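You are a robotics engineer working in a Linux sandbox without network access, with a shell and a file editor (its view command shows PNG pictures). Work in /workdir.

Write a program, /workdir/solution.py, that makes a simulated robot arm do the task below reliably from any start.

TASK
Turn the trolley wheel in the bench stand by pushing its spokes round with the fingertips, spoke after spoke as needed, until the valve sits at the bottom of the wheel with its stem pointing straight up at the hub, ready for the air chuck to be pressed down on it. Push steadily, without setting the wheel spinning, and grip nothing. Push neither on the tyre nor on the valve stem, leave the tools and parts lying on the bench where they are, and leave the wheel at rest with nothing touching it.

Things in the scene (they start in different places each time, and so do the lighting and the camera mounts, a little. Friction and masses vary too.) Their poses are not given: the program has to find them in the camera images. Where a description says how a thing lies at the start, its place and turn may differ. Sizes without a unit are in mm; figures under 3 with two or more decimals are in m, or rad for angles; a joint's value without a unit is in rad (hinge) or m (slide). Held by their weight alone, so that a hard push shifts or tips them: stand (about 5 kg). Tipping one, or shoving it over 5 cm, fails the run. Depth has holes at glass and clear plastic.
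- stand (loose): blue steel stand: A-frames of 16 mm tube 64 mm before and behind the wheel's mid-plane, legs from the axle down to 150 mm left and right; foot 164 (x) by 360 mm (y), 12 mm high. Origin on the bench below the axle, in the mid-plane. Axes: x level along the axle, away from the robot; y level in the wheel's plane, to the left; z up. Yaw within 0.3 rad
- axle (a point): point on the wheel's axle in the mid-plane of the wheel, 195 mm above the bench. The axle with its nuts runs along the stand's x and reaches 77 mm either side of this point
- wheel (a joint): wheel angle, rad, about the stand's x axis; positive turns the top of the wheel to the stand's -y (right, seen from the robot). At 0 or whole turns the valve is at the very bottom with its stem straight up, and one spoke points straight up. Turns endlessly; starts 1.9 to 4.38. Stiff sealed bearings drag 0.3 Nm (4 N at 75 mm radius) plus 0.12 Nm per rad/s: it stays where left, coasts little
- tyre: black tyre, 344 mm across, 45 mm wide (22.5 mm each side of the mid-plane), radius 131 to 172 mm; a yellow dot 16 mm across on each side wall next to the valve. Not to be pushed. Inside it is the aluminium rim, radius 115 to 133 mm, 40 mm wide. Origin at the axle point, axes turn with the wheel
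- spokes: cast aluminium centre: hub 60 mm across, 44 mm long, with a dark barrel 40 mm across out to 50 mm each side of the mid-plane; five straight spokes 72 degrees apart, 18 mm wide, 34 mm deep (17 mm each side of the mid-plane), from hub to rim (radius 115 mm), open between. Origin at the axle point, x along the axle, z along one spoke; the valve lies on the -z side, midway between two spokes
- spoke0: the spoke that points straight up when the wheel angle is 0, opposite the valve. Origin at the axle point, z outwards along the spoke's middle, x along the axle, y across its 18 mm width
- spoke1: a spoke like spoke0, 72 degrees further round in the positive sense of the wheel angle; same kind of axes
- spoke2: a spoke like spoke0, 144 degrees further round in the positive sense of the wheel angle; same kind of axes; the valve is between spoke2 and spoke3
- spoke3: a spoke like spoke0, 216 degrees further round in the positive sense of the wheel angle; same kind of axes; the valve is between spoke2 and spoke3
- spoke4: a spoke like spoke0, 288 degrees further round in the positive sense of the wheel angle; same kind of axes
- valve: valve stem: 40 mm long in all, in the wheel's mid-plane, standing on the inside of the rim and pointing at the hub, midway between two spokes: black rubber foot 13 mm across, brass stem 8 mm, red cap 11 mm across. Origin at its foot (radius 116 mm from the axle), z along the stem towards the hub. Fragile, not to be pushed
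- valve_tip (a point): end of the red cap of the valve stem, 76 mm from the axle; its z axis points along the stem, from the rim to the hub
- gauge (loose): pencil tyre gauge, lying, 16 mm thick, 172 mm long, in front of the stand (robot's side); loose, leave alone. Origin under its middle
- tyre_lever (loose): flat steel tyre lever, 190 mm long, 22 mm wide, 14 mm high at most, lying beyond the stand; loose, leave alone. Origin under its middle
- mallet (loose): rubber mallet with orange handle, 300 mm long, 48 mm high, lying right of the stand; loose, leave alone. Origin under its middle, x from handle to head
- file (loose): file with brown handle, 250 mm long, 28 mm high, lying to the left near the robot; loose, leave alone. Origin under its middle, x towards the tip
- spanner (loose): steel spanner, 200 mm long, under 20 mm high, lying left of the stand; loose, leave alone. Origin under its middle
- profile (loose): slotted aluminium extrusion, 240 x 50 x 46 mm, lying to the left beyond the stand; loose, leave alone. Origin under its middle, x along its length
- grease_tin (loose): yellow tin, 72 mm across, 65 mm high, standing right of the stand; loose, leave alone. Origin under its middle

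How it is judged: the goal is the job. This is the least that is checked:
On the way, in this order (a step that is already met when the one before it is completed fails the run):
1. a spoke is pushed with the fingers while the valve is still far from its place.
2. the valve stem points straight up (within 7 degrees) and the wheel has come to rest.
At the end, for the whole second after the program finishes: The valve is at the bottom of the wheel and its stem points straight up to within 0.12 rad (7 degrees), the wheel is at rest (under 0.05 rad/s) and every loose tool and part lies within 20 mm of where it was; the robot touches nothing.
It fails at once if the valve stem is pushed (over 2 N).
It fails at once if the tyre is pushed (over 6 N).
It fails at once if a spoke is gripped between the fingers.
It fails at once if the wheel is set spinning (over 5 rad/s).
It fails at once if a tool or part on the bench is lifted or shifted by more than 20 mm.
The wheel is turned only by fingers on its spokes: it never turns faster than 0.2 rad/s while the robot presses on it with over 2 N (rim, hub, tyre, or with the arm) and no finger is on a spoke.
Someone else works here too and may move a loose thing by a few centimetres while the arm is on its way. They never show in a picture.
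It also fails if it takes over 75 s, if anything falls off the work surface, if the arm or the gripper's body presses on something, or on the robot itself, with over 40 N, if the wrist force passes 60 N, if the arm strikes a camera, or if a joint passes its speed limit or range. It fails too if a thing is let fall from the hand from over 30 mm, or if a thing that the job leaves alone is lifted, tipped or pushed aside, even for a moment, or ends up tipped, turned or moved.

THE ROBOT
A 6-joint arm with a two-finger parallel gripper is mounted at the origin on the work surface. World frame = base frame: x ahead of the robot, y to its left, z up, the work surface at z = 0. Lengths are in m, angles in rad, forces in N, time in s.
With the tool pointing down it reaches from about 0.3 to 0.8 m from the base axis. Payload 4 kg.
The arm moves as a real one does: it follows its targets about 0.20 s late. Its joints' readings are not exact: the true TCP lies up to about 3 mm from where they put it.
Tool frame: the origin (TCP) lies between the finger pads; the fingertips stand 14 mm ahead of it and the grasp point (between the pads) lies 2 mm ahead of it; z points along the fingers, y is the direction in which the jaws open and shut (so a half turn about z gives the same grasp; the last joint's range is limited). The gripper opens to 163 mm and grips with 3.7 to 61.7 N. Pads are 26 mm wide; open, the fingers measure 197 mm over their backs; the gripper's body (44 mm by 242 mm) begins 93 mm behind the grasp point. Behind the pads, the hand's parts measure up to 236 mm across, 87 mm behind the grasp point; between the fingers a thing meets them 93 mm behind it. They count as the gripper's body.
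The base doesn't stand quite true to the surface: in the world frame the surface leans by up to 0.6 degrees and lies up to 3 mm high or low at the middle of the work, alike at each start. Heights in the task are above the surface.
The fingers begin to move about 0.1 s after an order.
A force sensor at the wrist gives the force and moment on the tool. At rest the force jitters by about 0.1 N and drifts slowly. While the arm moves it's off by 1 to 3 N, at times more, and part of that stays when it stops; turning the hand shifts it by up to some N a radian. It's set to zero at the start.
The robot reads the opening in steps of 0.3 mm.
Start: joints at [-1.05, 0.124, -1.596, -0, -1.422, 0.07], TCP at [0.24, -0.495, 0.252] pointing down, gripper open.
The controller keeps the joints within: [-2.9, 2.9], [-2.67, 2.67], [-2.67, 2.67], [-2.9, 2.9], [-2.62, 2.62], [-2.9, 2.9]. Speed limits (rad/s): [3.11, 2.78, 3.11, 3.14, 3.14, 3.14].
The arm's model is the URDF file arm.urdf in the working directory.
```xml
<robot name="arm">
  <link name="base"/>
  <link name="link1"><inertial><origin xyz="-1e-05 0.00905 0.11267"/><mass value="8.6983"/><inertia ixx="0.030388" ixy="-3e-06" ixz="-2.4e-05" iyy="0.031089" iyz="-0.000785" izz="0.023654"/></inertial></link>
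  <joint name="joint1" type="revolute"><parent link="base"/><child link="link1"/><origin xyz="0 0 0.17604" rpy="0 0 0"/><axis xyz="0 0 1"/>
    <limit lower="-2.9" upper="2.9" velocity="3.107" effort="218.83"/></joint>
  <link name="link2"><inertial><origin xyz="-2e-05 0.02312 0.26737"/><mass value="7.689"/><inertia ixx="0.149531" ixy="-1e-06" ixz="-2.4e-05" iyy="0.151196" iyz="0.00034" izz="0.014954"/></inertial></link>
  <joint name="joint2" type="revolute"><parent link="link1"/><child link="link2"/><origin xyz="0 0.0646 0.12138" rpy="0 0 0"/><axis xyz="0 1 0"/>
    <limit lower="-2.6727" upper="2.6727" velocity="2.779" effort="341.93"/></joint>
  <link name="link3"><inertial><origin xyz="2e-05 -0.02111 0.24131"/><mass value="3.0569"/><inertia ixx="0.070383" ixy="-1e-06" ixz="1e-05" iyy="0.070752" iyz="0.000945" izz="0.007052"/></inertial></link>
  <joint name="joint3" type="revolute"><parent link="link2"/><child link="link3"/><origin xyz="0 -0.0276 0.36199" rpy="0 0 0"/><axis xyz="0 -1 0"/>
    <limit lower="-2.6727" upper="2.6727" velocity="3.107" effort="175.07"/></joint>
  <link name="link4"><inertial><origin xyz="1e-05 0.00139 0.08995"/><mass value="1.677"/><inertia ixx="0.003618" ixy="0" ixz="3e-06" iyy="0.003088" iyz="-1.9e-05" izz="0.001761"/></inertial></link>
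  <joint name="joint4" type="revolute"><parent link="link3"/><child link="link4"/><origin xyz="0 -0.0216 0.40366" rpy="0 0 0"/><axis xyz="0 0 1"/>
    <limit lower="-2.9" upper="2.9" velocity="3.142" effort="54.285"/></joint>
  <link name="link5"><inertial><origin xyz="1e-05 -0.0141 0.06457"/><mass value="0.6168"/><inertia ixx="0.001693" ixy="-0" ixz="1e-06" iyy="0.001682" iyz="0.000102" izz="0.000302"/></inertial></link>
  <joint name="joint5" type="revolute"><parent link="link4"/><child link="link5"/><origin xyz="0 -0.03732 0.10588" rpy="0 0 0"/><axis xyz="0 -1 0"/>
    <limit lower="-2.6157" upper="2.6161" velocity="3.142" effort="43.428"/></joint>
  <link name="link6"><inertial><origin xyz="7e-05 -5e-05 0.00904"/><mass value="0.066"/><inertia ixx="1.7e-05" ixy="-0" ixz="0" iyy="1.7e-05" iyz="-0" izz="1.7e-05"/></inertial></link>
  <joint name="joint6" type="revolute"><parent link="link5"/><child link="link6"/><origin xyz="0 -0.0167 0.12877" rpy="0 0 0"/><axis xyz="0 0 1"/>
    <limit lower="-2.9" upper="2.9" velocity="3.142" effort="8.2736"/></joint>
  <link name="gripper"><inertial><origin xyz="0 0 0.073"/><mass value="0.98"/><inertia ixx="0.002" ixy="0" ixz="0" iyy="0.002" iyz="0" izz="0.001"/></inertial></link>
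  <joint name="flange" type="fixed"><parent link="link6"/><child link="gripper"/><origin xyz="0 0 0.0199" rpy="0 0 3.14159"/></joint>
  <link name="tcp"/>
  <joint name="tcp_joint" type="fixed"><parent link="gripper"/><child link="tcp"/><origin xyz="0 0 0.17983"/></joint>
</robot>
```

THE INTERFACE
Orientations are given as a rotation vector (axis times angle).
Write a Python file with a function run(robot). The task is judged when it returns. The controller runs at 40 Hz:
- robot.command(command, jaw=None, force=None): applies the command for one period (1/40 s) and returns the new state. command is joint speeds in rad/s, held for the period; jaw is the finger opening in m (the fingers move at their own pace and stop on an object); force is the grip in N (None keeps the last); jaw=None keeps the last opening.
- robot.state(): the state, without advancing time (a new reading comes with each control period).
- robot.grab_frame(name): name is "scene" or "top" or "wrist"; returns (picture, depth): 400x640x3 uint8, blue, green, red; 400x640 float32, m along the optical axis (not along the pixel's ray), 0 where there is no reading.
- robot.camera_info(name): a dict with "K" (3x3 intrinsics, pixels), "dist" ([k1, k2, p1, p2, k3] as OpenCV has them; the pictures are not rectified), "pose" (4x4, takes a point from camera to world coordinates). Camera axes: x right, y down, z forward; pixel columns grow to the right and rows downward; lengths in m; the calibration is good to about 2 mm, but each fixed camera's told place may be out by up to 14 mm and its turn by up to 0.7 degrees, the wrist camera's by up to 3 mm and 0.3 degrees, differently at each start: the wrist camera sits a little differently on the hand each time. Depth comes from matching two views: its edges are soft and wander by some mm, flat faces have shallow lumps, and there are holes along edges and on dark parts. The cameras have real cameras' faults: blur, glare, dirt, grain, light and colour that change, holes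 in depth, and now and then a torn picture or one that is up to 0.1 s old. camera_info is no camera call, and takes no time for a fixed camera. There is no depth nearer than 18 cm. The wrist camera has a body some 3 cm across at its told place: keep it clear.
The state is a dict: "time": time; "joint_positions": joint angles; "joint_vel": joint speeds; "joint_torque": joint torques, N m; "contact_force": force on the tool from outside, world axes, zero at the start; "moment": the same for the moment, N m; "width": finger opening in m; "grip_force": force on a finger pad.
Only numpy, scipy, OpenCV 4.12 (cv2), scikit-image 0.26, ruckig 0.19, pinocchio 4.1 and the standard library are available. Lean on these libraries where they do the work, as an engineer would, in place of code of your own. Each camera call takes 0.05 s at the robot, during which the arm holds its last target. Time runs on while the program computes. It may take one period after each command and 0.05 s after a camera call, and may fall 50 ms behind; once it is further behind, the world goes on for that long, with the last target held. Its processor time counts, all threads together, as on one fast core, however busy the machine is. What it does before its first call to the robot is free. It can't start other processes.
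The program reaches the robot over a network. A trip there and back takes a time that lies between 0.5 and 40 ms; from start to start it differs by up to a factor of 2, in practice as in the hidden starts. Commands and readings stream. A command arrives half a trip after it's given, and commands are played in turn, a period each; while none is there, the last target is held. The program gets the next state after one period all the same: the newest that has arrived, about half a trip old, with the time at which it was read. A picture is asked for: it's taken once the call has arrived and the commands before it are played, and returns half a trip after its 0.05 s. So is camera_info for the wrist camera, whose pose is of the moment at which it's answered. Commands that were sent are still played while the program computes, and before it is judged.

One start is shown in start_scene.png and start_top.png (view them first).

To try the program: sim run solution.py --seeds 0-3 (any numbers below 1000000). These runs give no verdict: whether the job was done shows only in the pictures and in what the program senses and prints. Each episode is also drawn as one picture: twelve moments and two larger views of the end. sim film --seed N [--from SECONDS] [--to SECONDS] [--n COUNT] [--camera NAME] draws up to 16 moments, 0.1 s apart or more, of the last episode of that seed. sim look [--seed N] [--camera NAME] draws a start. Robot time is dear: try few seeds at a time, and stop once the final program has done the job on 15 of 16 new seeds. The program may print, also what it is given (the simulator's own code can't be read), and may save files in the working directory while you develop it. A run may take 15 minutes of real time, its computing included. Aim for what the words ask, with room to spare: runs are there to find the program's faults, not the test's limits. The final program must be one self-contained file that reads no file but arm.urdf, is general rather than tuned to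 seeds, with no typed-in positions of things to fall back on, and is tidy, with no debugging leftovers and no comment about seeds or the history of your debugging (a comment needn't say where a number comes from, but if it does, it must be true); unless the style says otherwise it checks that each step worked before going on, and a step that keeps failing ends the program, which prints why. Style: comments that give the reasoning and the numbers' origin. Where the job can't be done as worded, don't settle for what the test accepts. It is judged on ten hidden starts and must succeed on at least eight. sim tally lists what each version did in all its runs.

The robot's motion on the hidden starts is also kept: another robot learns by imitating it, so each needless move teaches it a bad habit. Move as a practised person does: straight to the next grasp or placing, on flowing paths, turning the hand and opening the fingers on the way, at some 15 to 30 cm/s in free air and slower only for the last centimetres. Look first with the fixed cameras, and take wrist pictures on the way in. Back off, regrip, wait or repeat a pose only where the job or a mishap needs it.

View /workdir/start_scene.png

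View /workdir/start_top.png

```bash
cd /workdir; ls -la; cat arm.urdf | head -80; sim --help; nproc
```

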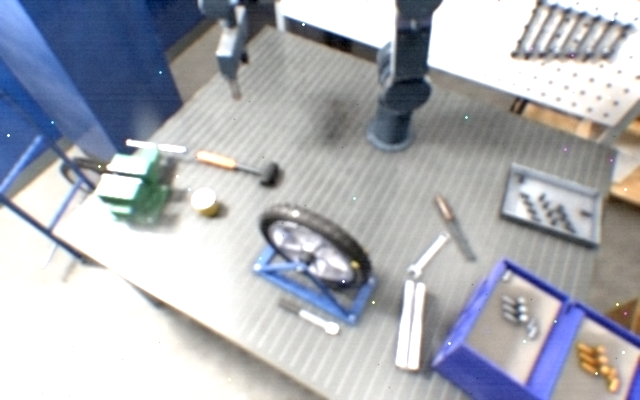

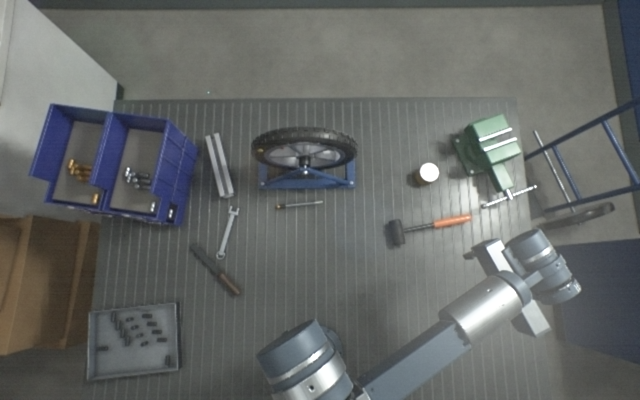

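```text
total 604
drwxr-xr-x  3 agent agent   4096 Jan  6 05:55 .
drwxr-xr-x 23 root  root    4096 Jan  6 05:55 ..
-rw-r--r--  1 agent agent   3061 Jan  1  1970 arm.urdf
drwxr-xr-x  2 agent agent   4096 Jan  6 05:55 pics
-rw-r--r--  1 agent agent 310143 Jan  1  1970 start_scene.png
-rw-r--r--  1 agent agent 290196 Jan  1  1970 start_top.png
<robot name="arm">
  <link name="base"/>
  <link name="link1"><inertial><origin xyz="-1e-05 0.00905 0.11267"/><mass value="8.6983"/><inertia ixx="0.030388" ixy="-3e-06" ixz="-2.4e-05" iyy="0.031089" iyz="-0.000785" izz="0.023654"/></inertial></link>
  <joint name="joint1" type="revolute"><parent link="base"/><child link="link1"/><origin xyz="0 0 0.17604" rpy="0 0 0"/><axis xyz="0 0 1"/>
    <limit lower="-2.9" upper="2.9" velocity="3.107" effort="218.83"/></joint>
  <link name="link2"><inertial><origin xyz="-2e-05 0.02312 0.26737"/><mass value="7.689"/><inertia ixx="0.149531" ixy="-1e-06" ixz="-2.4e-05" iyy="0.151196" iyz="0.00034" izz="0.014954"/></inertial></link>
  <joint name="joint2" type="revolute"><parent link="link1"/><child link="link2"/><origin xyz="0 0.0646 0.12138" rpy="0 0 0"/><axis xyz="0 1 0"/>
    <limit lower="-2.6727" upper="2.6727" velocity="2.779" effort="341.93"/></joint>
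  <link name="link3"><inertial><origin xyz="2e-05 -0.02111 0.24131"/><mass value="3.0569"/><inertia ixx="0.070383" ixy="-1e-06" ixz="1e-05" iyy="0.070752" iyz="0.000945" izz="0.007052"/></inertial></link>
  <joint name="joint3" type="revolute"><parent link="link2"/><child link="link3"/><origin xyz="0 -0.0276 0.36199" rpy="0 0 0"/><axis xyz="0 -1 0"/>
    <limit lower="-2.6727" upper="2.6727" velocity="3.107" effort="175.07"/></joint>
  <link name="link4"><inertial><origin xyz="1e-05 0.00139 0.08995"/><mass value="1.677"/><inertia ixx="0.003618" ixy="0" ixz="3e-06" iyy="0.003088" iyz="-1.9e-05" izz="0.001761"/></inertial></link>
  <joint name="joint4" type="revolute"><parent link="link3"/><child link="link4"/><origin xyz="0 -0.0216 0.40366" rpy="0 0 0"/><axis xyz="0 0 1"/>
    <limit lower="-2.9" upper="2.9" velocity="3.142" effort="54.285"/></joint>
  <link name="link5"><inertial><origin xyz="1e-05 -0.0141 0.06457"/><mass value="0.6168"/><inertia ixx="0.001693" ixy="-0" ixz="1e-06" iyy="0.001682" iyz="0.000102" izz="0.000302"/></inertial></link>
  <joint name="joint5" type="revolute"><parent link="link4"/><child link="link5"/><origin xyz="0 -0.03732 0.10588" rpy="0 0 0"/><axis xyz="0 -1 0"/>
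    <limit lower="-2.6157" upper="2.6161" velocity="3.142" effort="43.428"/></joint>
  <link name="link6"><inertial><origin xyz="7e-05 -5e-05 0.00904"/><mass value="0.066"/><inertia ixx="1.7e-05" ixy="-0" ixz="0" iyy="1.7e-05" iyz="-0" izz="1.7e-05"/></inertial></link>
  <joint name="joint6" type="revolute"><parent link="link5"/><child link="link6"/><origin xyz="0 -0.0167 0.12877" rpy="0 0 0"/><axis xyz="0 0 1"/>
    <limit lower="-2.9" upper="2.9" velocity="3.142" effort="8.2736"/></joint>
  <link name="gripper"><inertial><origin xyz="0 0 0.073"/><mass value="0.98"/><inertia ixx="0.002" ixy="0" ixz="0" iyy="0.002" iyz="0" izz="0.001"/></inertial></link>
  <joint name="flange" type="fixed"><parent link="link6"/><child link="gripper"/><origin xyz="0 0 0.0199" rpy="0 0 3.14159"/></joint>
  <link name="tcp"/>
  <joint name="tcp_joint" type="fixed"><parent link="gripper"/><child link="tcp"/><origin xyz="0 0 0.17983"/></joint>
</robot>usage: sim [-h] {run,look,film,tally} ...

positional arguments:
  {run,look,film,tally}

options:
  -h, --help            show this help message and exit
4
```

```bash
cd /workdir; for c in run look film tally; do sim $c --help; done; ls pics; which python python3; python3 -c "import cv2,pinocchio,ruckig,matplotlib; print('ok')"
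```

```text
usage: sim run [-h] [--seeds SEEDS] [--film] program

positional arguments:
  program

options:
  -h, --help     show this help message and exit
  --seeds SEEDS
  --film
usage: sim look [-h] [--seed SEED] [--camera CAMERA]

options:
  -h, --help       show this help message and exit
  --seed SEED
  --camera CAMERA
usage: sim film [-h] [--seed SEED] [--from START] [--to STOP] [--n N]
                [--camera CAMERA]

options:
  -h, --help       show this help message and exit
  --seed SEED
  --from START
  --to STOP
  --n N
  --camera CAMERA
usage: sim tally [-h] [program]

positional arguments:
  program

options:
  -h, --help  show this help message and exit
/bin/python
/bin/python3
Traceback (most recent call last):
  File "<string>", line 1, in <module>
    import cv2,pinocchio,ruckig,matplotlib; print('ok')
    ^^^^^^^^^^^^^^^^^^^^^^^^^^^^^^^^^^^^^^
ModuleNotFoundError: No module named 'matplotlib'
```

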